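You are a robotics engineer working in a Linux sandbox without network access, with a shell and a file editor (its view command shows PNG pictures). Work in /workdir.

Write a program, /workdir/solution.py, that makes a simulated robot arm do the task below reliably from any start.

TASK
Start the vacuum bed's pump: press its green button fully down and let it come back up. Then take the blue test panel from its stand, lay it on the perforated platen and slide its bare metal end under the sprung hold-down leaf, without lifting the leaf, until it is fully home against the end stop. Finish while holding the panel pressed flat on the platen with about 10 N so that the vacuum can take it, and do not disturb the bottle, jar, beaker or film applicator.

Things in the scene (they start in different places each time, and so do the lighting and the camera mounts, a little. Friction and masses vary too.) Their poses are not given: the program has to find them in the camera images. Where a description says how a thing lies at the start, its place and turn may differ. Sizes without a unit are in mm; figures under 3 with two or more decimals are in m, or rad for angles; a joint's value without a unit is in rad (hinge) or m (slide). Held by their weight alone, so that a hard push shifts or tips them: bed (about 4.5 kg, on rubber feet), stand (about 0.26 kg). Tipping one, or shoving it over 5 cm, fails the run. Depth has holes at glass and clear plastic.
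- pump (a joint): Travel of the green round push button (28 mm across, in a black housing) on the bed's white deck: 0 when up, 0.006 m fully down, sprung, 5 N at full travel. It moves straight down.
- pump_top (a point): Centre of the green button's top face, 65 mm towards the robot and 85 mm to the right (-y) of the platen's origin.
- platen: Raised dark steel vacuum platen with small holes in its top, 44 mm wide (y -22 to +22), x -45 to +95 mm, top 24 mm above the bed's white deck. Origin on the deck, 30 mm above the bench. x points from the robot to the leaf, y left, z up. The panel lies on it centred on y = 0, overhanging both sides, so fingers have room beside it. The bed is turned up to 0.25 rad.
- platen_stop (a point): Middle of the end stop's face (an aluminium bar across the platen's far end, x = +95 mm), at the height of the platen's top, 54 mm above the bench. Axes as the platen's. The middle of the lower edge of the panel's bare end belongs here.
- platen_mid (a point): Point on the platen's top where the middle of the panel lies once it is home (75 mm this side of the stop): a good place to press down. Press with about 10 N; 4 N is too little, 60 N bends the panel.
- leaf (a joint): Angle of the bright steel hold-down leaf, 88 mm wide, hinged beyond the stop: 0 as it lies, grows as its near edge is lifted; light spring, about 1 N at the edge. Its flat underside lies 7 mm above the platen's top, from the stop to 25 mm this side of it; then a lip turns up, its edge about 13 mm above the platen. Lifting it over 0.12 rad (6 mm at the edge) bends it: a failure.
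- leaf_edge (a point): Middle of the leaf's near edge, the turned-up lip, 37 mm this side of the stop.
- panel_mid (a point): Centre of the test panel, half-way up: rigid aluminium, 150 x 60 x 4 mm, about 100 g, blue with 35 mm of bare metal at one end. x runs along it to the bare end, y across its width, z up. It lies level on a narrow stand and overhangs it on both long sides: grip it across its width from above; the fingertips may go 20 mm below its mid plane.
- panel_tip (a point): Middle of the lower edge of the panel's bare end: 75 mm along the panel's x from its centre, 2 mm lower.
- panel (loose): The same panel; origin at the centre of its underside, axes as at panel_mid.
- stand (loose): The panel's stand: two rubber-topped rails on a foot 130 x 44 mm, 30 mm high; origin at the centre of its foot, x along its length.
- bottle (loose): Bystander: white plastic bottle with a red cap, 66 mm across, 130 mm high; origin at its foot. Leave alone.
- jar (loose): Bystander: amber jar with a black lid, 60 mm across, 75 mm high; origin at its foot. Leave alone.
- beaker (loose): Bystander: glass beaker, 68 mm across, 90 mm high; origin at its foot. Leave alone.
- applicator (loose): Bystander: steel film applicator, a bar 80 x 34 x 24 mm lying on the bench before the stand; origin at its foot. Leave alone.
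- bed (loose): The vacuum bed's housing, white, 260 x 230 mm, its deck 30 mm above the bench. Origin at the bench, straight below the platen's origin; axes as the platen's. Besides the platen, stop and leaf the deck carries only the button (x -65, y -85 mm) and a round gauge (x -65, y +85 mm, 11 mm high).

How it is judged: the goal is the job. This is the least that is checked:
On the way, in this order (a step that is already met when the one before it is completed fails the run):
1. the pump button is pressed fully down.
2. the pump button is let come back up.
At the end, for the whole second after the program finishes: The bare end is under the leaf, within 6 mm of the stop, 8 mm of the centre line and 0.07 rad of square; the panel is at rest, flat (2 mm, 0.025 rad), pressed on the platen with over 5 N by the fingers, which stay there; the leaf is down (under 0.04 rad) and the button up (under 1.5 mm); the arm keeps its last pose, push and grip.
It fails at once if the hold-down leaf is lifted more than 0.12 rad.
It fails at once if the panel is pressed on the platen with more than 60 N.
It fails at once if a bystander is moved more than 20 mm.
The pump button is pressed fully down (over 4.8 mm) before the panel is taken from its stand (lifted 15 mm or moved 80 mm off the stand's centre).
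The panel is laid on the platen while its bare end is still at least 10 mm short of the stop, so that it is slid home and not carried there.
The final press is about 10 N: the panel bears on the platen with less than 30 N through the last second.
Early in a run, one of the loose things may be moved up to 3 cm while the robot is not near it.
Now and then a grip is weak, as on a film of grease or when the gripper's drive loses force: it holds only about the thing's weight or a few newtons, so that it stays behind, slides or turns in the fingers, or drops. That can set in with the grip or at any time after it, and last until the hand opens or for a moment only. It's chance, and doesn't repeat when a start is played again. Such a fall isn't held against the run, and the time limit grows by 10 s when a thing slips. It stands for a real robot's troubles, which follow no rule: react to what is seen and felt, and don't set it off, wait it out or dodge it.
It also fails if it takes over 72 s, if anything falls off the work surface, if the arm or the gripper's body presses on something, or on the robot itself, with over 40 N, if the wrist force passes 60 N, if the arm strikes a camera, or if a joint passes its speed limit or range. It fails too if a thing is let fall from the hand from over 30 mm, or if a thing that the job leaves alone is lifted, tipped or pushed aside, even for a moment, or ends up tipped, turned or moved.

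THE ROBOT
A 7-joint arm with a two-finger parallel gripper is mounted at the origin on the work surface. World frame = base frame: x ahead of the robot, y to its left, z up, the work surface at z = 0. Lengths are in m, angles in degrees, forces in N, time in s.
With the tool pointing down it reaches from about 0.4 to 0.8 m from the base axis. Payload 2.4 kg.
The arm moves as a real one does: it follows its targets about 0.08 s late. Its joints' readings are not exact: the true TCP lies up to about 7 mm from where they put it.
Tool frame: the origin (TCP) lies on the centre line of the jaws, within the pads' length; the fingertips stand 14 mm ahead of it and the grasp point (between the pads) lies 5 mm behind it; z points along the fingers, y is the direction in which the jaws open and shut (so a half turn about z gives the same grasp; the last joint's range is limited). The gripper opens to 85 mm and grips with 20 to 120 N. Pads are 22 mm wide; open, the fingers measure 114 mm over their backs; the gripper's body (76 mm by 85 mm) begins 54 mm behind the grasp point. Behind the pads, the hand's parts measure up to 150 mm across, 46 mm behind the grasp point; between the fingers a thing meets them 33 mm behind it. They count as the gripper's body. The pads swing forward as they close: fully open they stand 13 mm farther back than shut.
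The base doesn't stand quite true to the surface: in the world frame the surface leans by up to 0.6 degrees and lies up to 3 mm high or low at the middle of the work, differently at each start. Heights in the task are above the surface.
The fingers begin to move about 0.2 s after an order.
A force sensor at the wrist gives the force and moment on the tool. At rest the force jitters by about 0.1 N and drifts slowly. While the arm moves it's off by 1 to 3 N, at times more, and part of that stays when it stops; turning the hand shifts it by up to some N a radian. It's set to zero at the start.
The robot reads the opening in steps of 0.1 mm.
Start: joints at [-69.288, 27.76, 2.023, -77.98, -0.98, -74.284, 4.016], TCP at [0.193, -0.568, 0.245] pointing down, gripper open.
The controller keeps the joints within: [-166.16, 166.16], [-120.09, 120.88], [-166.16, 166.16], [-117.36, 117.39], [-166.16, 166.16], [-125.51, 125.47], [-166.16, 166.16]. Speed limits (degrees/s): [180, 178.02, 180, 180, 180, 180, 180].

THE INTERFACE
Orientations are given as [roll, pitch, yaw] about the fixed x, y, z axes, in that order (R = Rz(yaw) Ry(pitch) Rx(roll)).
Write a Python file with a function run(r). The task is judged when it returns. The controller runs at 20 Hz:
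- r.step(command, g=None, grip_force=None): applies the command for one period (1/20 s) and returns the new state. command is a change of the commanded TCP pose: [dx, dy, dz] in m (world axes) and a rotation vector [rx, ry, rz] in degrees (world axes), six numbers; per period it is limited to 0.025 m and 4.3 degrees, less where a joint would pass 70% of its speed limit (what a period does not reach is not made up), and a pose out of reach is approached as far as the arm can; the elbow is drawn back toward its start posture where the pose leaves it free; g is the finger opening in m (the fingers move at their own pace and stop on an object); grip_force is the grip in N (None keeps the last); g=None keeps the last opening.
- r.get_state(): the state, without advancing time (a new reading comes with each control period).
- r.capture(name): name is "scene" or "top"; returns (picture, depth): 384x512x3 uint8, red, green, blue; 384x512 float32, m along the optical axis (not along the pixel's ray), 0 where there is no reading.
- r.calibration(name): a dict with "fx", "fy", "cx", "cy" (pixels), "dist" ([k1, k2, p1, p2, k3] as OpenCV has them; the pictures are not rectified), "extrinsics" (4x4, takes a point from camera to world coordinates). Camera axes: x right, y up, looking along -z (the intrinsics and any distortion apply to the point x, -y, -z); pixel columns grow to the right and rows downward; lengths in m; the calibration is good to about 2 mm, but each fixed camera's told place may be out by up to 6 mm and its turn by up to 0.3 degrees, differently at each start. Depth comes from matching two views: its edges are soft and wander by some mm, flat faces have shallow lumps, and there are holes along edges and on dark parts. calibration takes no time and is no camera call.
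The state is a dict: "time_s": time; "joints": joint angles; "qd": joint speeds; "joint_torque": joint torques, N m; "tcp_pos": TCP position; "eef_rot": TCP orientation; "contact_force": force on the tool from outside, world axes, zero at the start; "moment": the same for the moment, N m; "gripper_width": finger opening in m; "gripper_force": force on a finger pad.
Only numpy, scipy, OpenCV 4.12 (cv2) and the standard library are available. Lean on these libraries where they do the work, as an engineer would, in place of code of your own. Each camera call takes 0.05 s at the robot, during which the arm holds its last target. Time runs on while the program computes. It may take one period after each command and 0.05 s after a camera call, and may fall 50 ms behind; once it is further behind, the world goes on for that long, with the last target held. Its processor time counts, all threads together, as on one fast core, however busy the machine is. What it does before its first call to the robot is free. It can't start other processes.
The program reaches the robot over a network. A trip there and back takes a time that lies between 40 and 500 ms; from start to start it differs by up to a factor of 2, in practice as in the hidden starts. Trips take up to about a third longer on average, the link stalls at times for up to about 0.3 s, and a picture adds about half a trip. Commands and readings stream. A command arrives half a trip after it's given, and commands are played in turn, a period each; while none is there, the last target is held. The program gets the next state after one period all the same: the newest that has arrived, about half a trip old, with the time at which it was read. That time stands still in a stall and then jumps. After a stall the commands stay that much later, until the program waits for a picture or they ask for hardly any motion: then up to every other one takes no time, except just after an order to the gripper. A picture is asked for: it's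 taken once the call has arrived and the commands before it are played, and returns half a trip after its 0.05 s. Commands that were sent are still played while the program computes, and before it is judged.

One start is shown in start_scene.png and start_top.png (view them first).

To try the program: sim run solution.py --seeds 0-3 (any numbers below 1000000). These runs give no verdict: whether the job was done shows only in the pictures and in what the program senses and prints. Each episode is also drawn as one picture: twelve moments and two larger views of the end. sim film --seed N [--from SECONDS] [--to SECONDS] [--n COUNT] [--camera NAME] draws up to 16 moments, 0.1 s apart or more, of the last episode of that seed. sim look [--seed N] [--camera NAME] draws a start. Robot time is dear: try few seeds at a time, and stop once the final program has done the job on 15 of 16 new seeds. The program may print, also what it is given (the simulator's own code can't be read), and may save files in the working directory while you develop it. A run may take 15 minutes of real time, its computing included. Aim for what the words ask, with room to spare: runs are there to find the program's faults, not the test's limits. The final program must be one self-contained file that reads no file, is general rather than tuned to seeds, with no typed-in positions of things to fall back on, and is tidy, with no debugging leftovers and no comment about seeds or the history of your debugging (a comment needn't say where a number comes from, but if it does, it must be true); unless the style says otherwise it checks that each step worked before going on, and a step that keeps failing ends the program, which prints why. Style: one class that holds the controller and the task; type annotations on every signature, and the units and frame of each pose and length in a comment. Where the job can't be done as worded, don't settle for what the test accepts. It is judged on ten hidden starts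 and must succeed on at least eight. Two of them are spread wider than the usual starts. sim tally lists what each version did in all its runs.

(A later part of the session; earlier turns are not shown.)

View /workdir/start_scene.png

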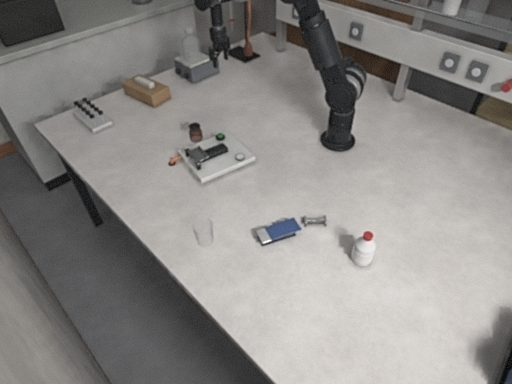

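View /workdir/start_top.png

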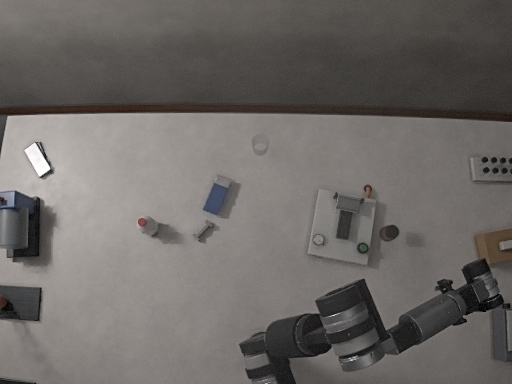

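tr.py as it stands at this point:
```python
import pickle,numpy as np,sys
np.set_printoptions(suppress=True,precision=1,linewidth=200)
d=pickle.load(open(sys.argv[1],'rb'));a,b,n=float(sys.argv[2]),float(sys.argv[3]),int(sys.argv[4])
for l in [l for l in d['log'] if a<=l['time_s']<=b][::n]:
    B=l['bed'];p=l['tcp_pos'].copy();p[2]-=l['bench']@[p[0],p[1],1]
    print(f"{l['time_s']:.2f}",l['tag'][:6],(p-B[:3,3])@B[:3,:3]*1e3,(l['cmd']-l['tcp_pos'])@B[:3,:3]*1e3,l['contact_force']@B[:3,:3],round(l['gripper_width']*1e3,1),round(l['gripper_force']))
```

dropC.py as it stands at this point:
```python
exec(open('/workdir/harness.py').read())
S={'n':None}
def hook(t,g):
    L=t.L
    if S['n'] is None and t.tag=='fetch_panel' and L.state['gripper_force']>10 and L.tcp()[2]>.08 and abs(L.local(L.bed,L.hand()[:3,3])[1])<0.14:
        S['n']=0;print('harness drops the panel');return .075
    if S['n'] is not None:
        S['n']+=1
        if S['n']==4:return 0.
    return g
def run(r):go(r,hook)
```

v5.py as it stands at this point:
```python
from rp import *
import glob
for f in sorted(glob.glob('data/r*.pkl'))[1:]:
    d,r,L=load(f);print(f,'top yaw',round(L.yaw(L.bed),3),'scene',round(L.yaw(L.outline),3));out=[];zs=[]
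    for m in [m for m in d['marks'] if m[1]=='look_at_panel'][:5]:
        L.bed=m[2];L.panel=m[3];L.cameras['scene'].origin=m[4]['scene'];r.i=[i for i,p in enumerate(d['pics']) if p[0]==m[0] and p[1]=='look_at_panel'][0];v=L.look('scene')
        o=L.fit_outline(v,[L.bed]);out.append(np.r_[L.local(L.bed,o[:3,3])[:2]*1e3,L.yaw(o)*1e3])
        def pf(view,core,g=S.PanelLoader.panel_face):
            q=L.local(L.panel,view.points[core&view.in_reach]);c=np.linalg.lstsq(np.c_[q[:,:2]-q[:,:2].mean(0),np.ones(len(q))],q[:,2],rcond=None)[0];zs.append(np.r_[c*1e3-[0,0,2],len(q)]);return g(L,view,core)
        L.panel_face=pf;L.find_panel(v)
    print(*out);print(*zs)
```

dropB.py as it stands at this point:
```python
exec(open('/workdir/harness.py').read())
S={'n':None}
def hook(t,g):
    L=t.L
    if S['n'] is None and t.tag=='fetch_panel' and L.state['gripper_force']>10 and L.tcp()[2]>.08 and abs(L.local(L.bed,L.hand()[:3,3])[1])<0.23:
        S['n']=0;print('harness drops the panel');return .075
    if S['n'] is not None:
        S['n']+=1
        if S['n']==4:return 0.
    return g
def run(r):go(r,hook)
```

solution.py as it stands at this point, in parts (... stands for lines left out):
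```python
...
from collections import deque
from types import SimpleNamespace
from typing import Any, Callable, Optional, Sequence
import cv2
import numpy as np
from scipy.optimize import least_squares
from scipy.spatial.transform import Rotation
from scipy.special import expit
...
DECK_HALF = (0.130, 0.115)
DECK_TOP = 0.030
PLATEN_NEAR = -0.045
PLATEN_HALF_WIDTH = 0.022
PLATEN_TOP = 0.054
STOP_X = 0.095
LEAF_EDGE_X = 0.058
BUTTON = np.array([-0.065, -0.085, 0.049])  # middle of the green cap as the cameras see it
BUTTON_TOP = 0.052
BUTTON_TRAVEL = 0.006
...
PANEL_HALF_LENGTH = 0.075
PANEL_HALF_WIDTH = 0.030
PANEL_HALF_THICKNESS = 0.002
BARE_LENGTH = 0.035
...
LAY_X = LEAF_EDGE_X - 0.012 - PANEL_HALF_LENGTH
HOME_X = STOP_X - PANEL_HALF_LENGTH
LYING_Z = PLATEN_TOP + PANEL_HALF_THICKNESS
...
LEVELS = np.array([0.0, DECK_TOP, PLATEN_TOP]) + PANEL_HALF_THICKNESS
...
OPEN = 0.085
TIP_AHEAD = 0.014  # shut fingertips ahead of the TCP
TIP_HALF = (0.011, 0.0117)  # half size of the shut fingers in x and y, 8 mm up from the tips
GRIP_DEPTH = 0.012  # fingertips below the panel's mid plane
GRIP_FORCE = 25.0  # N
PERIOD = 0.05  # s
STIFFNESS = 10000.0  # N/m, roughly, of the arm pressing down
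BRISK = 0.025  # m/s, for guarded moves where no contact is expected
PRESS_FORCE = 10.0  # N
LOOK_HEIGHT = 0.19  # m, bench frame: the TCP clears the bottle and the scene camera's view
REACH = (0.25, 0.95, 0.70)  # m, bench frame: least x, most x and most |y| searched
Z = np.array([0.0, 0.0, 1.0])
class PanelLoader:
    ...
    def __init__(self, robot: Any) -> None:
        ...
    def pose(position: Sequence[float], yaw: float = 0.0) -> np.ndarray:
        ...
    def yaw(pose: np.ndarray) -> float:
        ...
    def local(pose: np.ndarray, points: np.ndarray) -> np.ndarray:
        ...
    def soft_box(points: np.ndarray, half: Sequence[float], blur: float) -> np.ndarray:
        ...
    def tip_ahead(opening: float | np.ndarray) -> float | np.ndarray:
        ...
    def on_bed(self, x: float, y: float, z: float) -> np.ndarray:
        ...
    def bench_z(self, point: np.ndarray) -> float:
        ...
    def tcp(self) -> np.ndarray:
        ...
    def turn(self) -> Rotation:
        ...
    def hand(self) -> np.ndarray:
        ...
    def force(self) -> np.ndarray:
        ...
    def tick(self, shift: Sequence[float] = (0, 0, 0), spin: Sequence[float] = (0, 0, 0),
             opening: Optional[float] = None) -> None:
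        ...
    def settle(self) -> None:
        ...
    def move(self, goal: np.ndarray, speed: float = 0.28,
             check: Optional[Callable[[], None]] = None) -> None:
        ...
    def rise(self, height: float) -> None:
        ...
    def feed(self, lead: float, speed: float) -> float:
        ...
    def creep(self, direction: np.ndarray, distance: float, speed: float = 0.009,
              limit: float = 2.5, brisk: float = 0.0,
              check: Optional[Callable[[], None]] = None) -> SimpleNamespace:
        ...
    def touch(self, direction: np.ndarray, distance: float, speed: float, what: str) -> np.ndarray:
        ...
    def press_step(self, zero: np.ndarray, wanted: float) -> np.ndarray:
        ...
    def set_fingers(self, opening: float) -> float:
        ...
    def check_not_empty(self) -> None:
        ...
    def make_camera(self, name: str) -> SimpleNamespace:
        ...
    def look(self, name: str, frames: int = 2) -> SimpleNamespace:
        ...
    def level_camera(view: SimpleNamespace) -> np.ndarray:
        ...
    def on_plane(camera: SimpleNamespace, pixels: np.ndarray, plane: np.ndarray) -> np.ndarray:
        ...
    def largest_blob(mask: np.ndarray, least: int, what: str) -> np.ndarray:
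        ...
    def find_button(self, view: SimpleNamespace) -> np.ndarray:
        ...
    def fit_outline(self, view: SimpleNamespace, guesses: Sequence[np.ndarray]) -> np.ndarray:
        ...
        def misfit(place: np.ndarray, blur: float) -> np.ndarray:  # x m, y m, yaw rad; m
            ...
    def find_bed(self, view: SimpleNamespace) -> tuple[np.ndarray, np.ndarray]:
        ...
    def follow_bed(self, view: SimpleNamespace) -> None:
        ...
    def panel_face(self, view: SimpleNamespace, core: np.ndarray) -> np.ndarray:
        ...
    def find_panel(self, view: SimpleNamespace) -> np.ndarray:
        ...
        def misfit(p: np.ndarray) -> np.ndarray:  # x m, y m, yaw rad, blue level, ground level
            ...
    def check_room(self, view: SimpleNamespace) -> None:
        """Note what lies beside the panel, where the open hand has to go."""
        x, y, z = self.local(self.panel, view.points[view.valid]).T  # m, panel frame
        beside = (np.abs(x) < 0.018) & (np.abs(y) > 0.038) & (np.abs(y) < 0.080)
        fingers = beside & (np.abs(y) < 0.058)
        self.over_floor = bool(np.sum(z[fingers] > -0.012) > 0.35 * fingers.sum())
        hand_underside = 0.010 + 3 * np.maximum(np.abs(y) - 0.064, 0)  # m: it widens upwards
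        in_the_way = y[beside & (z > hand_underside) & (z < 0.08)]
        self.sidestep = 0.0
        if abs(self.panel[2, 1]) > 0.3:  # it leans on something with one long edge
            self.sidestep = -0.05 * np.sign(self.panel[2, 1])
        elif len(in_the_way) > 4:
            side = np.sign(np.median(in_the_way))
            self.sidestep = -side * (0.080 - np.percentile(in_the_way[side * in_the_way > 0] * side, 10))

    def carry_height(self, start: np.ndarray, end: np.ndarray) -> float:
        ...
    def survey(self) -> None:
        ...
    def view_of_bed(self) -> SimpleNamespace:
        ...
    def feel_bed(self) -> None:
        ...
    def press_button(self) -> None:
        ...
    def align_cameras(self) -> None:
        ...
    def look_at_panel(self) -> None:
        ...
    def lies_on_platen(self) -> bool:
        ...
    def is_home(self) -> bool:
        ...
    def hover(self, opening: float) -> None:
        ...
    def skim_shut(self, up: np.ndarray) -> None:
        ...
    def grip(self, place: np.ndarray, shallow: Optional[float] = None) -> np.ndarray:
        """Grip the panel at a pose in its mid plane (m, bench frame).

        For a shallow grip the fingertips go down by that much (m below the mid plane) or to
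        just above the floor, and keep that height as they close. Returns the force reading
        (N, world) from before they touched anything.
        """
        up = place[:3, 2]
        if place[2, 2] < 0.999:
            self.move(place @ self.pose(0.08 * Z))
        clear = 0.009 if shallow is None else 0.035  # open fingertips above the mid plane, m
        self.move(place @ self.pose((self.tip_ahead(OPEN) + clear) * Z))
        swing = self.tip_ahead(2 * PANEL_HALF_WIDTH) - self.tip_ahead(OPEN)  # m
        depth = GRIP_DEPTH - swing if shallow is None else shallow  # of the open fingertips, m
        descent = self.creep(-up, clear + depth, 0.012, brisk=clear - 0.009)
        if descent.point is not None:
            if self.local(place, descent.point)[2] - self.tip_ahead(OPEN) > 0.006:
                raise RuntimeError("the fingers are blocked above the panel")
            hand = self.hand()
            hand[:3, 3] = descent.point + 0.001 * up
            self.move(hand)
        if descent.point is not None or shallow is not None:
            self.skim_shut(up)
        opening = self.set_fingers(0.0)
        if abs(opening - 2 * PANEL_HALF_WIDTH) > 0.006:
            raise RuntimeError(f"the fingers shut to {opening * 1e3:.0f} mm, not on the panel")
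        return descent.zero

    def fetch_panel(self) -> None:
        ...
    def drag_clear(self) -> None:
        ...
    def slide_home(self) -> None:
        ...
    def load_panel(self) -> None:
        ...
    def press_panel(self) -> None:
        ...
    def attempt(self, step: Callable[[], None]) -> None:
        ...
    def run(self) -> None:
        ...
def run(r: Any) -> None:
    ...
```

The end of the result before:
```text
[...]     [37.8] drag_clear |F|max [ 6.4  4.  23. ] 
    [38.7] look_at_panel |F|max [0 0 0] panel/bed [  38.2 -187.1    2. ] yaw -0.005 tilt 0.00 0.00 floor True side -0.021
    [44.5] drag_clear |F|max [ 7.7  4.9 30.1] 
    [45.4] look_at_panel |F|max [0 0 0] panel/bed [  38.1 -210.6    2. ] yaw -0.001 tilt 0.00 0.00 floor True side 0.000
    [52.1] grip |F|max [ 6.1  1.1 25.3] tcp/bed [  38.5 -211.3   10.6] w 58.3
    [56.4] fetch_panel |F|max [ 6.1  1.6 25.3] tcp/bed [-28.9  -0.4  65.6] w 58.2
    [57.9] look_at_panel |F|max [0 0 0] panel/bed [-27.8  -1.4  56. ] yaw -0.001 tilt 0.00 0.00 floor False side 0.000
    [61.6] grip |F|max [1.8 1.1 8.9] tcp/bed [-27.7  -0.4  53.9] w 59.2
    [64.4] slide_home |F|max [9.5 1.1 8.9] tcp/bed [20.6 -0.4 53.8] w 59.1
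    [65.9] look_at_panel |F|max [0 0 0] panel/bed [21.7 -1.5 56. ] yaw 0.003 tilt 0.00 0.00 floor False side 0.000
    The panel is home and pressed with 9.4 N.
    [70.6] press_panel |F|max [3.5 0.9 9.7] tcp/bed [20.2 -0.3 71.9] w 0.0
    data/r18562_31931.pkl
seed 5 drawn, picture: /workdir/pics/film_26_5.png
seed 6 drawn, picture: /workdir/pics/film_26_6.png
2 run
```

```bash
cd /workdir; python3 tr.py data/r18562* 49.3 52.6 1; python3 - <<'E'
import pickle,numpy as np
d=pickle.load(open(__import__('glob').glob('data/r18562*')[0],'rb'))
for l in d['log']:
    if 49.9<l['time_s']<52.3:print(round(l['time_s'],2),l['moment'].round(2),l['eef_rot'].round(2),end=';')
E
```

```text
49.33 grip [  38.  -211.1   11.3] [ 0.1  0.5 -2.3] [-0.9  0.1 -0.1] 85.0 0
49.38 grip [  38.  -211.1   11. ] [ 0.   0.5 -2.6] [-0.8  0.  -0.1] 85.0 0
49.42 grip [  38.2 -211.1   10.6] [-0.1  0.4 -2.8] [-1.  -0.1 -0.2] 85.0 0
49.48 grip [  38.3 -211.    10.2] [-0.2  0.4 -3. ] [-1.  -0.1  0.1] 85.0 0
49.52 grip [  38.3 -211.     9.6] [-0.2  0.4 -3. ] [-1.1 -0.1  0.2] 85.0 0
49.58 grip [  38.3 -211.     9. ] [-0.2  0.4 -3. ] [-0.9 -0.4  0.2] 85.0 0
49.62 grip [  38.2 -211.     8.3] [-0.2  0.4 -2.9] [-1.1 -0.2  0. ] 85.0 0
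49.67 grip [  38.2 -211.     7.7] [-0.1  0.4 -2.9] [-1.  -0.1  0.1] 85.0 0
49.73 grip [  38.2 -211.     7.1] [-0.1  0.4 -2.9] [-1.2 -0.1  0. ] 85.0 0
49.77 grip [  38.2 -211.     6.5] [-0.1  0.4 -2.9] [-1.3 -0.1  0. ] 85.0 0
49.83 grip [  38.2 -211.     5.9] [-0.1  0.4 -2.9] [-0.9  0.2  0.1] 85.0 0
49.88 grip [  38.2 -211.     5.3] [-0.1  0.4 -2.8] [-1.   0.1 -0. ] 85.0 0
49.92 grip [  38.2 -211.     4.7] [-0.1  0.4 -2.8] [-1.  -0.1 -0.1] 85.0 0
49.98 grip [  38.2 -211.     4.1] [-0.1  0.4 -2.8] [-0.9 -0.  -0.1] 85.0 0
50.02 grip [  38.2 -211.     3.5] [-0.1  0.4 -2.8] [-0.8 -0.1 -0. ] 85.0 0
50.08 grip [  38.2 -211.     2.9] [-0.1  0.4 -2.8] [-1.   0.1 -0. ] 85.0 0
50.12 grip [  38.2 -211.     2.2] [-0.1  0.4 -2.8] [-1.   0.  -0.1] 85.0 0
50.17 grip [  38.2 -211.     1.6] [-0.1  0.4 -2.8] [-1.1  0.2  0. ] 85.0 0
50.23 grip [  38.2 -211.     1. ] [-0.1  0.4 -2.8] [-1.2  0.1 -0.1] 85.0 0
50.27 grip [  38.2 -211.     0.4] [-0.1  0.4 -2.8] [-0.9  0.1 -0. ] 85.0 0
50.33 grip [  38.2 -211.     0.1] [-0.1  0.3 -3.1] [-2.9  0.1 14.3] 85.0 7
50.38 grip [  38.2 -211.     0.1] [-0.1  0.3 -2.5] [-4.1 -0.3 17.6] 85.0 9
50.42 grip [  38.3 -210.9    0. ] [-0.1  0.1 -1. ] [-5.6 -0.2 22.2] 85.0 11
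50.48 grip [  38.3 -210.9   -0. ] [-0.1  0.   0.5] [-6.1 -0.5 25.3] 85.1 13
50.52 grip [  38.3 -210.9    0. ] [-0.1 -0.   1.1] [-5.8 -0.6 24.4] 85.0 12
50.58 grip [  38.2 -211.     0.2] [-0.  -0.   0.9] [-2.9 -1.2  8.1] 85.0 4
50.62 grip [  38.3 -210.9    0.4] [-0.1 -0.1  0.7] [-0.8 -0.1  0. ] 85.0 0
50.67 grip [  38.1 -211.     0.6] [ 0.1 -0.   1.1] [-1.1 -0.3  0.1] 85.0 0
50.73 grip [  37.8 -211.     0.7] [0.4 0.  1.5] [-1. -0.  0.] 85.0 0
50.77 grip [  37.7 -211.1    0.8] [0.5 0.1 2. ] [-0.9  0.1 -0.2] 85.0 0
50.83 grip [  37.5 -211.2    1.2] [0.7 0.2 2.2] [-1.   0.  -0.3] 84.4 0
50.88 grip [  37.4 -211.3    1.8] [0.8 0.3 2.1] [-0.9 -0.2 -0.2] 83.0 0
50.92 grip [  37.4 -211.4    2.6] [0.8 0.4 1.8] [-0.9 -0.3 -0.1] 81.6 0
50.98 grip [  37.4 -211.4    3.3] [0.8 0.5 1.6] [-0.9 -0.1 -0. ] 80.2 0
51.02 grip [  37.4 -211.5    4. ] [0.8 0.5 1.3] [-1.   0.  -0.2] 78.7 0
51.08 grip [  37.6 -211.4    4.7] [0.6 0.5 1.1] [-1.2  0.1 -0.2] 77.3 0
51.12 grip [  37.8 -211.4    5.4] [0.4 0.4 0.9] [-1.   0.2 -0.3] 75.8 0
51.17 grip [  38.  -211.4    6. ] [0.2 0.4 0.7] [-1.   0.3 -0.2] 74.4 0
51.23 grip [  38.1 -211.4    6.5] [0.1 0.4 0.6] [-0.7  0.1 -0.4] 72.9 0
51.27 grip [  38.1 -211.3    7. ] [0.1 0.4 0.5] [-1.   0.1 -0.4] 71.4 0
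51.33 grip [  38.2 -211.3    7.5] [0.  0.3 0.4] [-1.1 -0.1 -0.4] 70.0 0
51.38 grip [  38.2 -211.3    7.9] [0.  0.3 0.3] [-0.9  0.1 -0. ] 68.6 0
51.42 grip [  38.2 -211.3    8.3] [-0.   0.3  0.3] [-1.   0.1 -0.1] 67.2 0
51.48 grip [  38.2 -211.3    8.7] [-0.   0.3  0.2] [-0.9  0.2 -0. ] 65.7 0
51.52 grip [  38.3 -211.3    9.1] [-0.1  0.4  0.2] [-0.9  0.2 -0.3] 64.3 0
51.58 grip [  38.3 -211.3    9.5] [-0.1  0.4 -0.2] [-0.7  0.1 -0.3] 62.8 0
51.62 grip [  38.3 -211.3    9.8] [-0.1  0.3 -0.5] [-1.1  0.9 -0.1] 61.4 0
51.67 grip [  38.3 -211.3   10.1] [-0.1  0.3 -0.9] [-0.9 -0.1  0.1] 59.9 0
51.73 grip [  38.4 -211.3   10.4] [-0.1  0.3 -1.1] [-1.1 -0.  -0.4] 59.2 12
51.77 grip [  38.4 -211.3   10.4] [-0.2  0.3 -1.1] [-0.9  0.1 -0.7] 59.2 12
51.83 grip [  38.4 -211.3   10.4] [-0.2  0.3 -1.1] [-2.3  0.6  6.5] 58.8 21
51.88 grip [  38.5 -211.3   10.6] [-0.2  0.3 -1.3] [-1.8  0.2  2.7] 58.3 26
51.92 grip [  38.5 -211.3   10.6] [-0.3  0.3 -1.3] [-1.5  0.3  2.9] 58.3 26
51.98 grip [  38.5 -211.3   10.6] [-0.3  0.3 -1.3] [-1.3  0.3  2.7] 58.3 26
52.02 grip [  38.5 -211.3   10.6] [-0.3  0.3 -1.3] [-1.5  0.3  2.7] 58.3 26
52.08 grip [  38.5 -211.3   10.6] [-0.3  0.3 -1.3] [-1.1  0.2  2.8] 58.3 26
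52.12 fetch_ [  38.5 -211.3   10.6] [-0.3  0.3 -0.2] [-1.   0.4  2.6] 58.3 26
52.17 fetch_ [  38.5 -211.3   10.6] [-0.3  0.3  3.1] [-1.1  0.3  2.6] 58.3 26
52.23 fetch_ [  38.5 -211.3   10.6] [-0.3  0.3  8.3] [-1.   0.3  2.2] 58.3 26
52.27 fetch_ [  38.2 -211.4   10.9] [ 0.   0.4 14.9] [-0.7  0.4 -2. ] 58.2 27
52.33 fetch_ [  37.3 -211.5   12.8] [ 0.9  0.6 21.3] [-1.2 -0.  -2.2] 58.2 27
52.38 fetch_ [  36.7 -211.6   17. ] [ 1.5  0.6 26.3] [-1.4  0.1 -2.3] 58.2 27
52.42 fetch_ [  36.8 -211.6   23.7] [ 1.4  0.6 29.4] [-1.1  0.5 -2. ] 58.2 27
52.48 fetch_ [  37.2 -211.4   32.2] [ 1.   0.5 30.7] [-1.1  0.1 -2.4] 58.2 27
52.52 fetch_ [  37.6 -211.3   41.8] [ 0.6  0.3 30.4] [-1.2 -0.5 -1.7] 58.2 27
52.58 fetch_ [  37.9 -211.1   51.8] [ 0.3  0.1 28.6] [-0.6  0.  -1. ] 58.2 27
49.92 [ 0.    0.04 -0.03] [-1.80e+02 -1.10e-01 -3.43e+00];49.98 [ 0.    0.04 -0.04] [-1.80e+02 -1.10e-01 -3.43e+00];50.02 [-0.01  0.04 -0.04] [-1.80e+02 -1.10e-01 -3.43e+00];50.08 [-0.01  0.05 -0.04] [-1.80e+02 -1.10e-01 -3.43e+00];50.12 [-0.    0.05 -0.02] [-1.80e+02 -1.10e-01 -3.43e+00];50.17 [ 0.    0.04 -0.03] [-1.80e+02 -1.10e-01 -3.43e+00];50.23 [-0.    0.05 -0.02] [-1.80e+02 -1.10e-01 -3.43e+00];50.27 [ 0.    0.04 -0.02] [-1.80e+02 -1.10e-01 -3.43e+00];50.33 [0.69 0.37 0.05] [-1.7999e+02 -1.0000e-01 -3.4200e+00];50.38 [0.8  0.6  0.12] [-1.7999e+02 -1.1000e-01 -3.4100e+00];50.42 [0.99 0.84 0.2 ] [-1.7999e+02 -1.1000e-01 -3.4000e+00];50.48 [1.12 0.91 0.2 ] [-1.7998e+02 -1.1000e-01 -3.3900e+00];50.52 [1.03 0.87 0.21] [-1.7998e+02 -1.1000e-01 -3.3800e+00];50.58 [0.17 0.4  0.07] [-1.7998e+02 -1.2000e-01 -3.3900e+00];50.62 [ 0.01  0.01 -0.04] [-1.7997e+02 -1.3000e-01 -3.3900e+00];50.67 [-0.02  0.05 -0.02] [-1.7998e+02 -9.0000e-02 -3.3900e+00];50.73 [-0.01  0.04 -0.  ] [-1.7999e+02 -5.0000e-02 -3.3900e+00];50.77 [ 0.01  0.02 -0.05] [-1.80e+02 -2.00e-02 -3.39e+00];50.83 [ 0.    0.02 -0.03] [ 1.7999e+02  1.0000e-02 -3.4000e+00];50.88 [ 0.    0.03 -0.02] [ 1.7999e+02  2.0000e-02 -3.4200e+00];50.92 [ 0.01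  0.03 -0.02] [ 1.7999e+02  1.0000e-02 -3.4300e+00];50.98 [ 0.    0.02 -0.04] [179.98  -0.    -3.42];51.02 [ 0.01  0.05 -0.03] [ 1.7998e+02 -1.0000e-02 -3.4200e+00];51.08 [ 0.02  0.05 -0.02] [ 1.7999e+02 -4.0000e-02 -3.4200e+00];51.12 [ 0.01  0.04 -0.02] [ 1.7999e+02 -6.0000e-02 -3.4200e+00];51.17 [ 0.02  0.02 -0.04] [ 1.7999e+02 -8.0000e-02 -3.4200e+00];51.23 [-0.01  0.02 -0.03] [ 1.7999e+02 -9.0000e-02 -3.4200e+00];51.27 [-0.    0.03 -0.02] [ 1.80e+02 -9.00e-02 -3.43e+00];51.33 [ 0.01  0.04 -0.02] [-1.80e+02 -1.00e-01 -3.43e+00];51.38 [-0.    0.02 -0.03] [-1.80e+02 -1.00e-01 -3.43e+00];51.42 [ 0.01  0.04 -0.02] [-1.80e+02 -1.00e-01 -3.43e+00];51.48 [ 0.01  0.03 -0.02] [-1.80e+02 -1.00e-01 -3.43e+00];51.52 [ 0.    0.02 -0.03] [ 1.80e+02 -1.00e-01 -3.42e+00];51.58 [ 0.03  0.03 -0.03] [ 1.80e+02 -1.10e-01 -3.42e+00];51.62 [ 0.1   0.02 -0.03] [-1.80e+02 -1.10e-01 -3.42e+00];51.67 [ 0.01  0.03 -0.01] [-1.80e+02 -1.10e-01 -3.43e+00];51.73 [ 0.02  0.07 -0.02] [-1.80e+02 -1.10e-01 -3.43e+00];51.77 [ 0.01  0.05 -0.02] [-1.80e+02 -1.10e-01 -3.42e+00];51.83 [ 0.15  0.25 -0.03] [-1.80e+02 -1.10e-01 -3.42e+00];51.88 [ 0.04  0.17 -0.03] [ 1.80e+02 -1.20e-01 -3.42e+00];51.92 [ 0.08  0.11 -0.04] [ 1.80e+02 -1.20e-01 -3.42e+00];51.98 [ 0.07  0.11 -0.04] [ 1.80e+02 -1.30e-01 -3.42e+00];52.02 [ 0.08  0.1  -0.03] [ 1.80e+02 -1.30e-01 -3.42e+00];52.08 [ 0.05  0.07 -0.01] [-1.80e+02 -1.30e-01 -3.43e+00];52.12 [ 0.06  0.04 -0.03] [-1.80e+02 -1.30e-01 -3.43e+00];52.17 [ 0.05  0.05 -0.02] [-1.7999e+02 -1.3000e-01 -3.4300e+00];52.23 [ 0.06  0.03 -0.03] [-1.7999e+02 -1.3000e-01 -3.4300e+00];52.27 [ 0.01  0.04 -0.03] [-1.80e+02 -9.00e-02 -3.44e+00];
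```

```bash
cd /workdir; python3 - <<'E'
s=open('solution.py').read()
def rep(a,b):
    global s
    assert s.count(a)==1,a
    s=s.replace(a,b)
rep('''            hand[:3, 3] = descent.point + 0.001 * up
''','''            hand[:3, 3] = descent.point - 0.0004 * up  # the arm rests about 1 mm above a target
''')
rep('''            self.sidestep = -side * (0.080 - np.percentile(in_the_way[side * in_the_way > 0] * side, 10))
''','''            wall = np.percentile(np.abs(in_the_way[side * in_the_way > 0]), 10)  # m
            self.sidestep = -side * (0.088 - wall)
''')
rep("side = np.sign(np.median(in_the_way))","side = 1 if np.mean(in_the_way > 0) > 0.5 else -1")
open('solution.py','w').write(s)
import pickle,glob,numpy as np
np.set_printoptions(suppress=True,precision=2,linewidth=200)
L=[l for f in glob.glob('data/r*.pkl') for l in pickle.load(open(f,'rb'))['log']]
P=np.array([l['tcp_pos'] for l in L]);J=np.array([l['joints'] for l in L]);r=np.hypot(P[:,0],P[:,1])
print(J.min(0),J.max(0))
for z0,z1 in((0,.08),(.18,.2)):
  for a in np.arange(.38,.72,.04):
    m=(P[:,2]>z0)&(P[:,2]<z1)&(r>a)&(r<a+.02)
    if m.any():print(z0,round(r[m].mean(),3),J[m][:,[1,3,5]].mean(0))
E
sim run dropB.py --seeds 5; sim run dropC.py --seeds 7-8
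```

```text
[ -69.29    6.31  -28.27 -117.13   -7.88  -74.28  -57.7 ] [ 38.67  45.82  19.36 -73.58  19.86 -39.36  45.16]
0 0.394 [  27.12 -116.94  -39.96]
0 0.429 [  26.33 -114.25  -41.14]
0 0.474 [  27.58 -109.17  -43.45]
0 0.514 [  30.5  -103.41  -46.05]
0 0.553 [ 34.8  -96.82 -48.83]
0 0.591 [ 37.66 -90.44 -51.88]
0 0.629 [ 41.76 -83.37 -54.87]
0.18 0.433 [  11.87 -109.38  -59.19]
0.18 0.469 [  17.32 -102.36  -60.67]
0.18 0.508 [ 19.5  -98.45 -62.29]
0.18 0.55 [ 25.04 -90.57 -64.39]
0.18 0.593 [ 29.71 -83.41 -66.8 ]
0.18 0.63 [ 34.18 -76.37 -69.45]
seed 5: stopped at 72.00 s: out of time (72.0 s, 0.1 s of it while the program computed)
  peaks (forces smoothed over 0.04 s; joint_speed as a share of its limit): {'wrist_N': 48.37, 'joint_speed': 0.26}
  printed:
    [0.0] survey |F|max [0 0 0] 
    [13.3] feel_bed |F|max [ 7.7  8.1 18.9] bed [ 480.5 -260.8] yaw -0.12 shift [0.1 3.6] dz -1.4
    [17.5] press_button |F|max [ 3.2  3.9 18.8] 
    [18.8] look_at_panel |F|max [0 0 0] panel/bed [-11.9 411.4  32. ] yaw -0.011 tilt 0.00 0.00 floor False side 0.000
    [21.2] look_at_panel |F|max [0 0 0] panel/bed [-12.2 411.3  32. ] yaw -0.014 tilt 0.00 0.00 floor False side 0.000
    [24.5] grip |F|max [ 4.2  1.2 15. ] tcp/bed [-11.6 411.7  29.7] w 59.8
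    harness drops the panel
    [27.1] fetch_panel |F|max [ 4.2  2.  15. ] tcp/bed [-23.6  11.8  99. ] w 0.3
    fetch_panel: the panel has slipped out of the fingers.
    [27.8] look_at_panel |F|max [0 0 0] panel/bed [ 15.2 163.9   2. ] yaw 0.069 tilt 0.00 0.00 floor True side 0.035
    [33.9] drag_clear |F|max [ 3.9  3.8 22.1] 
    [34.9] look_at_panel |F|max [0 0 0] panel/bed [ 12.9 201.3   2. ] yaw 0.125 tilt 0.00 0.00 floor True side 0.000
    [41.2] grip |F|max [ 3.4  8.9 47.9] tcp/bed [ 17.1 203.3  17. ] w 29.7
    [41.2] fetch_panel |F|max [ 3.4  8.9 47.9] tcp/bed [ 17.1 203.3  17. ] w 29.7
    fetch_panel: the fingers shut to 30 mm, not on the panel.
    [43.0] look_at_panel |F|max [0 0 0] panel/bed [ 14.8 188.    2. ] yaw 0.103 tilt 0.00 0.00 floor True side 0.000
    [48.6] grip |F|max [ 3.6  8.4 45.4] tcp/bed [ 18.7 189.7  16.6] w 34.6
    [48.6] fetch_panel |F|max [ 3.6  8.4 45.4] tcp/bed [ 18.7 189.7  16.6] w 34.6
    fetch_panel: the fingers shut to 35 mm, not on the panel.
    [50.4] look_at_panel |F|max [0 0 0] panel/bed [ 16.8 176.4   2. ] yaw 0.090 tilt 0.00 0.00 floor True side 0.024
    [56.2] drag_clear |F|max [ 5.7  5.7 27.3] 
    [57.2] look_at_panel |F|max [0 0 0] panel/bed [ 15.1 203.3   2. ] yaw 0.124 tilt 0.00 0.00 floor True side 0.000
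    [63.4] grip |F|max [ 4.1  9.  47.2] tcp/bed [ 19.2 205.9  16.9] w 32.1
    [63.4] fetch_panel |F|max [ 4.1  9.  47.2] tcp/bed [ 19.2 205.9  16.9] w 32.1
    fetch_panel: the fingers shut to 32 mm, not on the panel.
    [65.2] look_at_panel |F|max [0 0 0] panel/bed [ 17.2 191.6   2. ] yaw 0.112 tilt 0.00 0.00 floor True side 0.000
    [70.8] grip |F|max [ 3.7  8.8 45.8] tcp/bed [ 21.1 193.3  16.6] w 33.8
    [70.8] fetch_panel |F|max [ 3.7  8.8 45.8] tcp/bed [ 21.1 193.3  16.6] w 33.8
    fetch_panel: the fingers shut to 34 mm, not on the panel.
seed 5 drawn, picture: /workdir/pics/film_27_5.png
1 run
seed 7: ran (69.73 s, 0.05 s of it while the program computed)
  peaks (forces smoothed over 0.04 s; joint_speed as a share of its limit): {'wrist_N': 32.83, 'joint_speed': 0.5}
  printed:
    [0.0] survey |F|max [0 0 0] 
    [13.7] feel_bed |F|max [ 8.3  9.4 20.8] bed [ 421.6 -149.8] yaw -0.13 shift [-9.8 -9.4] dz 0.1
    [17.8] press_button |F|max [ 2.5  4.5 24.9] 
    [19.1] look_at_panel |F|max [0 0 0] panel/bed [138.8 276.1  32. ] yaw 0.096 tilt 0.00 0.00 floor False side 0.000
    [21.4] look_at_panel |F|max [0 0 0] panel/bed [138.5 276.2  32. ] yaw 0.100 tilt 0.00 0.00 floor False side 0.000
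    [24.8] grip |F|max [1.1 1.1 2.1] tcp/bed [138.7 275.9  29.2] w 59.1
    harness drops the panel
    [27.6] fetch_panel |F|max [1.6 1.4 2.2] tcp/bed [-28.9  -0.6  97.4] w 0.0
    fetch_panel: the panel has slipped out of the fingers.
    [28.3] look_at_panel |F|max [0 0 0] panel/bed [35.8 72.1 32. ] yaw 0.211 tilt 0.00 0.00 floor True side 0.034
    [34.3] drag_clear |F|max [ 6.4  4.  26.9] 
    [35.2] look_at_panel |F|max [0 0 0] panel/bed [ 26.3 165.7   2. ] yaw -0.173 tilt 0.00 0.00 floor True side 0.032
    [41.4] drag_clear |F|max [ 6.   3.9 29. ] 
    [42.4] look_at_panel |F|max [0 0 0] panel/bed [ 33.1 199.8   2. ] yaw -0.106 tilt 0.00 0.00 floor True side 0.000
    [49.1] grip |F|max [ 7.5 12.6 32.6] tcp/bed [ 34.7 203.8   8.8] w 59.1
    [53.6] fetch_panel |F|max [ 7.5 12.6 32.6] tcp/bed [-28.9  -0.4  63.3] w 58.9
    [55.1] look_at_panel |F|max [0 0 0] panel/bed [-33.   -2.5  56. ] yaw 0.016 tilt 0.00 0.00 floor False side 0.000
    [58.7] grip |F|max [ 1.2  1.2 11.4] tcp/bed [-32.9  -0.4  53.3] w 59.2
    [61.9] slide_home |F|max [ 9.4  2.4 11.4] tcp/bed [21.4 -0.4 53.2] w 59.1
    [63.4] look_at_panel |F|max [0 0 0] panel/bed [21.7 -2.7 56. ] yaw 0.016 tilt 0.00 0.00 floor False side 0.000
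    The panel is home and pressed with 9.7 N.
    [68.3] press_panel |F|max [ 3.8  2.2 15. ] tcp/bed [20.2 -0.4 71.8] w 0.0
    data/r18885_4531.pkl
seed 8: ran (59.28 s, 0.12 s of it while the program computed)
  peaks (forces smoothed over 0.04 s; joint_speed as a share of its limit): {'wrist_N': 19.96, 'joint_speed': 0.28}
  printed:
    [0.0] survey |F|max [0 0 0] 
    The bed has been moved.
    [16.1] feel_bed |F|max [ 9.1  7.6 15.4] bed [437.9 315.7] yaw 0.13 shift [7.9 6.4] dz -2.0
    [20.5] press_button |F|max [ 4.8  1.7 19.7] 
    [21.8] look_at_panel |F|max [0 0 0] panel/bed [  48.3 -426.6   32. ] yaw 0.124 tilt 0.00 0.00 floor False side 0.000
    [24.3] look_at_panel |F|max [0 0 0] panel/bed [  47.5 -426.9   32. ] yaw 0.126 tilt 0.00 0.00 floor False side 0.000
    [28.4] grip |F|max [2.9 1.3 5.4] tcp/bed [  47.5 -427.4   29.5] w 59.1
    harness drops the panel
    [31.9] fetch_panel |F|max [3.6 1.6 5.4] tcp/bed [-29.1  -0.9  99.4] w 0.0
    fetch_panel: the panel has slipped out of the fingers.
    Turning to the top camera: the panel lies askew.
    [34.8] look_at_panel |F|max [2.4 1.6 1.6] panel/bed [ 12.5 -82.7  43.5] yaw 0.146 tilt -0.18 0.00 floor False side 0.000
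    [39.8] grip |F|max [2.4 1.1 2.1] tcp/bed [ 11.9 -83.3  41.3] w 59.1
    [44.7] fetch_panel |F|max [3.1 1.5 4.6] tcp/bed [-28.9  -0.4  53.5] w 59.1
    [46.2] look_at_panel |F|max [0 0 0] panel/bed [-23.1  -1.4  56. ] yaw -0.024 tilt 0.00 0.00 floor False side 0.000
    [49.8] grip |F|max [ 3.3  1.2 11.2] tcp/bed [-23.1  -0.2  53.9] w 59.2
    [52.3] slide_home |F|max [ 7.   1.8 11.2] tcp/bed [19.1 -0.5 53.8] w 59.1
    [53.8] look_at_panel |F|max [0 0 0] panel/bed [18.8 -1.9 56. ] yaw -0.016 tilt 0.00 0.00 floor False side 0.000
    The panel is home and pressed with 9.9 N.
    [57.9] press_panel |F|max [ 2.3  1.3 10.1] tcp/bed [19.9 -0.  71.9] w 0.0
    data/r18874_4532.pkl
seed 7 drawn, picture: /workdir/pics/film_29_7.png
seed 8 drawn, picture: /workdir/pics/film_29_8.png
2 run
```

```bash
cd /workdir; cat > dev2.py <<'E'
exec(open('/workdir/dropB.py').read().replace('def run(r):go(r,hook)',''))
def patch(L,t):
    f=L.press_button;g=L.grip;n=[0]
    def press_button():
        t.tag='extra';L.rise(.075);L.move(L.on_bed(-.02,-.085,.075));L.move(L.on_bed(-.02,-.085,.05));print('housing',L.touch(-L.bed[:3,0],.03,.012,'x')*1e3,'slope',L.bench*1e3);L.move(L.on_bed(-.025,-.085,.05));f()
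        if abs(L.bed[1,3]+.26)>.01:raise KeyboardInterrupt
    def grip(*a):
        n[0]+=1
        try:return g(*a)
        finally:
            if n[0]==2:raise KeyboardInterrupt
    L.press_button=press_button;L.grip=grip
def run(r):
    try:go(r,hook,patch)
    except KeyboardInterrupt:pass
E
sim run dev2.py --seeds 5-6 | grep -v look_at; python3 - <<'E'
import pickle,numpy as np,glob
np.set_printoptions(suppress=True,precision=2,linewidth=200)
d=pickle.load(open(glob.glob('data/r18885*')[0],'rb'))
for l in d['log']:
    if 10.5<l['time_s']<13.5 and round(l['time_s']*20)%4==0:print(l['time_s'],np.hypot(*l['tcp_pos'][:2]).round(3),(l['cmd']-l['tcp_pos'])*1e3,l['eef_rot'],l['joints'])
E
```

```text
seed 5: ran (46.53 s, 0.05 s of it while the program computed)
  peaks (forces smoothed over 0.04 s; joint_speed as a share of its limit): {'wrist_N': 57.29, 'joint_speed': 0.26}
  printed:
    [0.0] survey |F|max [0 0 0] 
    [13.2] feel_bed |F|max [ 7.7  8.1 17.2] bed [ 480.5 -260.8] yaw -0.12 shift [0.1 3.6] dz -1.4
    housing [-30.6 -84.9  50.1] slope [-2.3  7.5 -1.1]
    [20.4] press_button |F|max [ 2.9  3.6 17.9] 
    [27.4] grip |F|max [ 3.7  1.6 13.3] tcp/bed [-11.5 412.   29.6] w 59.7
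    harness drops the panel
    [30.0] fetch_panel |F|max [ 3.7  1.6 13.3] tcp/bed [-23.6  11.8  99. ] w 0.3
    fetch_panel: the panel has slipped out of the fingers.
    [37.7] drag_clear |F|max [ 6.1  4.1 29.8] 
    [45.1] grip |F|max [ 3.4 10.8 59.2] tcp/bed [ 17.8 203.7  17.7] w 0.3
    [45.1] fetch_panel |F|max [ 3.4 10.8 59.2] tcp/bed [ 17.8 203.7  17.7] w 0.3
    data/r19002_8300.pkl
seed 6: ran (25.53 s, 0.11 s of it while the program computed)
  peaks (forces smoothed over 0.04 s; joint_speed as a share of its limit): {'wrist_N': 20.58, 'joint_speed': 0.19}
  printed:
    [0.0] survey |F|max [0 0 0] 
    The bed has been moved.
    [16.4] feel_bed |F|max [10.1  6.  13.9] bed [509. 264.] yaw -0.05 shift [17.7  2.3] dz -6.0
    housing [-32.5 -85.3  51. ] slope [-6.7 -0.8  5.9]
    [24.1] press_button |F|max [ 4.8  2.4 20.7] 
    data/r18969_8301.pkl
seed 5 drawn, picture: /workdir/pics/film_31_5.png
seed 6 drawn, picture: /workdir/pics/film_31_6.png
2 run
10.6 0.431 [-0.29 -1.42 -0.36] [180.    -0.05  -7.31] [  -4.22   24.66   -7.63 -115.79    4.97  -39.8    -7.64]
10.7917 0.431 [-0.3  -1.52 -0.36] [180.    -0.05  -7.31] [  -4.51   24.69   -7.65 -115.73    4.98  -39.83   -7.95]
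11.0 0.432 [ 0.29  2.98 -0.4 ] [-179.88   -0.04   -7.34] [  -4.7    24.72   -7.64 -115.67    5.17  -39.89   -8.25]
11.2 0.431 [-4.27  2.72 -0.73] [-179.98   -0.04   -7.44] [  -4.03   24.72   -7.86 -115.67    5.16  -39.88   -7.67]
11.7917 0.403 [-26.76  -8.7   -0.19] [-179.54   -0.28   -6.72] [   7.27   26.04  -20.95 -116.98   15.14  -39.24  -16.75]
12.2 0.379 [ -3.82 -30.88   0.21] [-179.97    0.06   -7.03] [  17.71   30.55  -36.03 -117.06   27.26  -40.79  -28.62]
12.3917 0.385 [-1.76 -8.05 -0.67] [-179.91   -0.18   -7.42] [  13.89   30.71  -35.76 -116.42   27.26  -40.98  -31.62]
12.6 0.386 [ 0.18  1.06 -0.4 ] [-179.94   -0.1    -7.52] [  12.42   30.9   -35.69 -116.17   27.23  -41.11  -32.83]
12.7917 0.386 [ 1.28  0.28 -0.29] [-179.96   -0.06   -7.37] [  12.53   30.92  -35.69 -116.17   27.2   -41.12  -32.85]
12.9917 0.388 [ 1.81  0.14 -0.46] [179.99  -0.07  -7.29] [  12.56   31.07  -35.68 -115.91   27.19  -41.23  -32.82]
13.2 0.39 [ 1.46 -0.5  -0.35] [179.99  -0.05  -7.19] [  12.56   31.29  -35.57 -115.56   27.19  -41.39  -32.71]
13.4 0.392 [ 1.58 -0.24 -0.36] [179.99  -0.05  -7.23] [  12.43   31.47  -35.48 -115.22   27.19  -41.54  -32.62]
```

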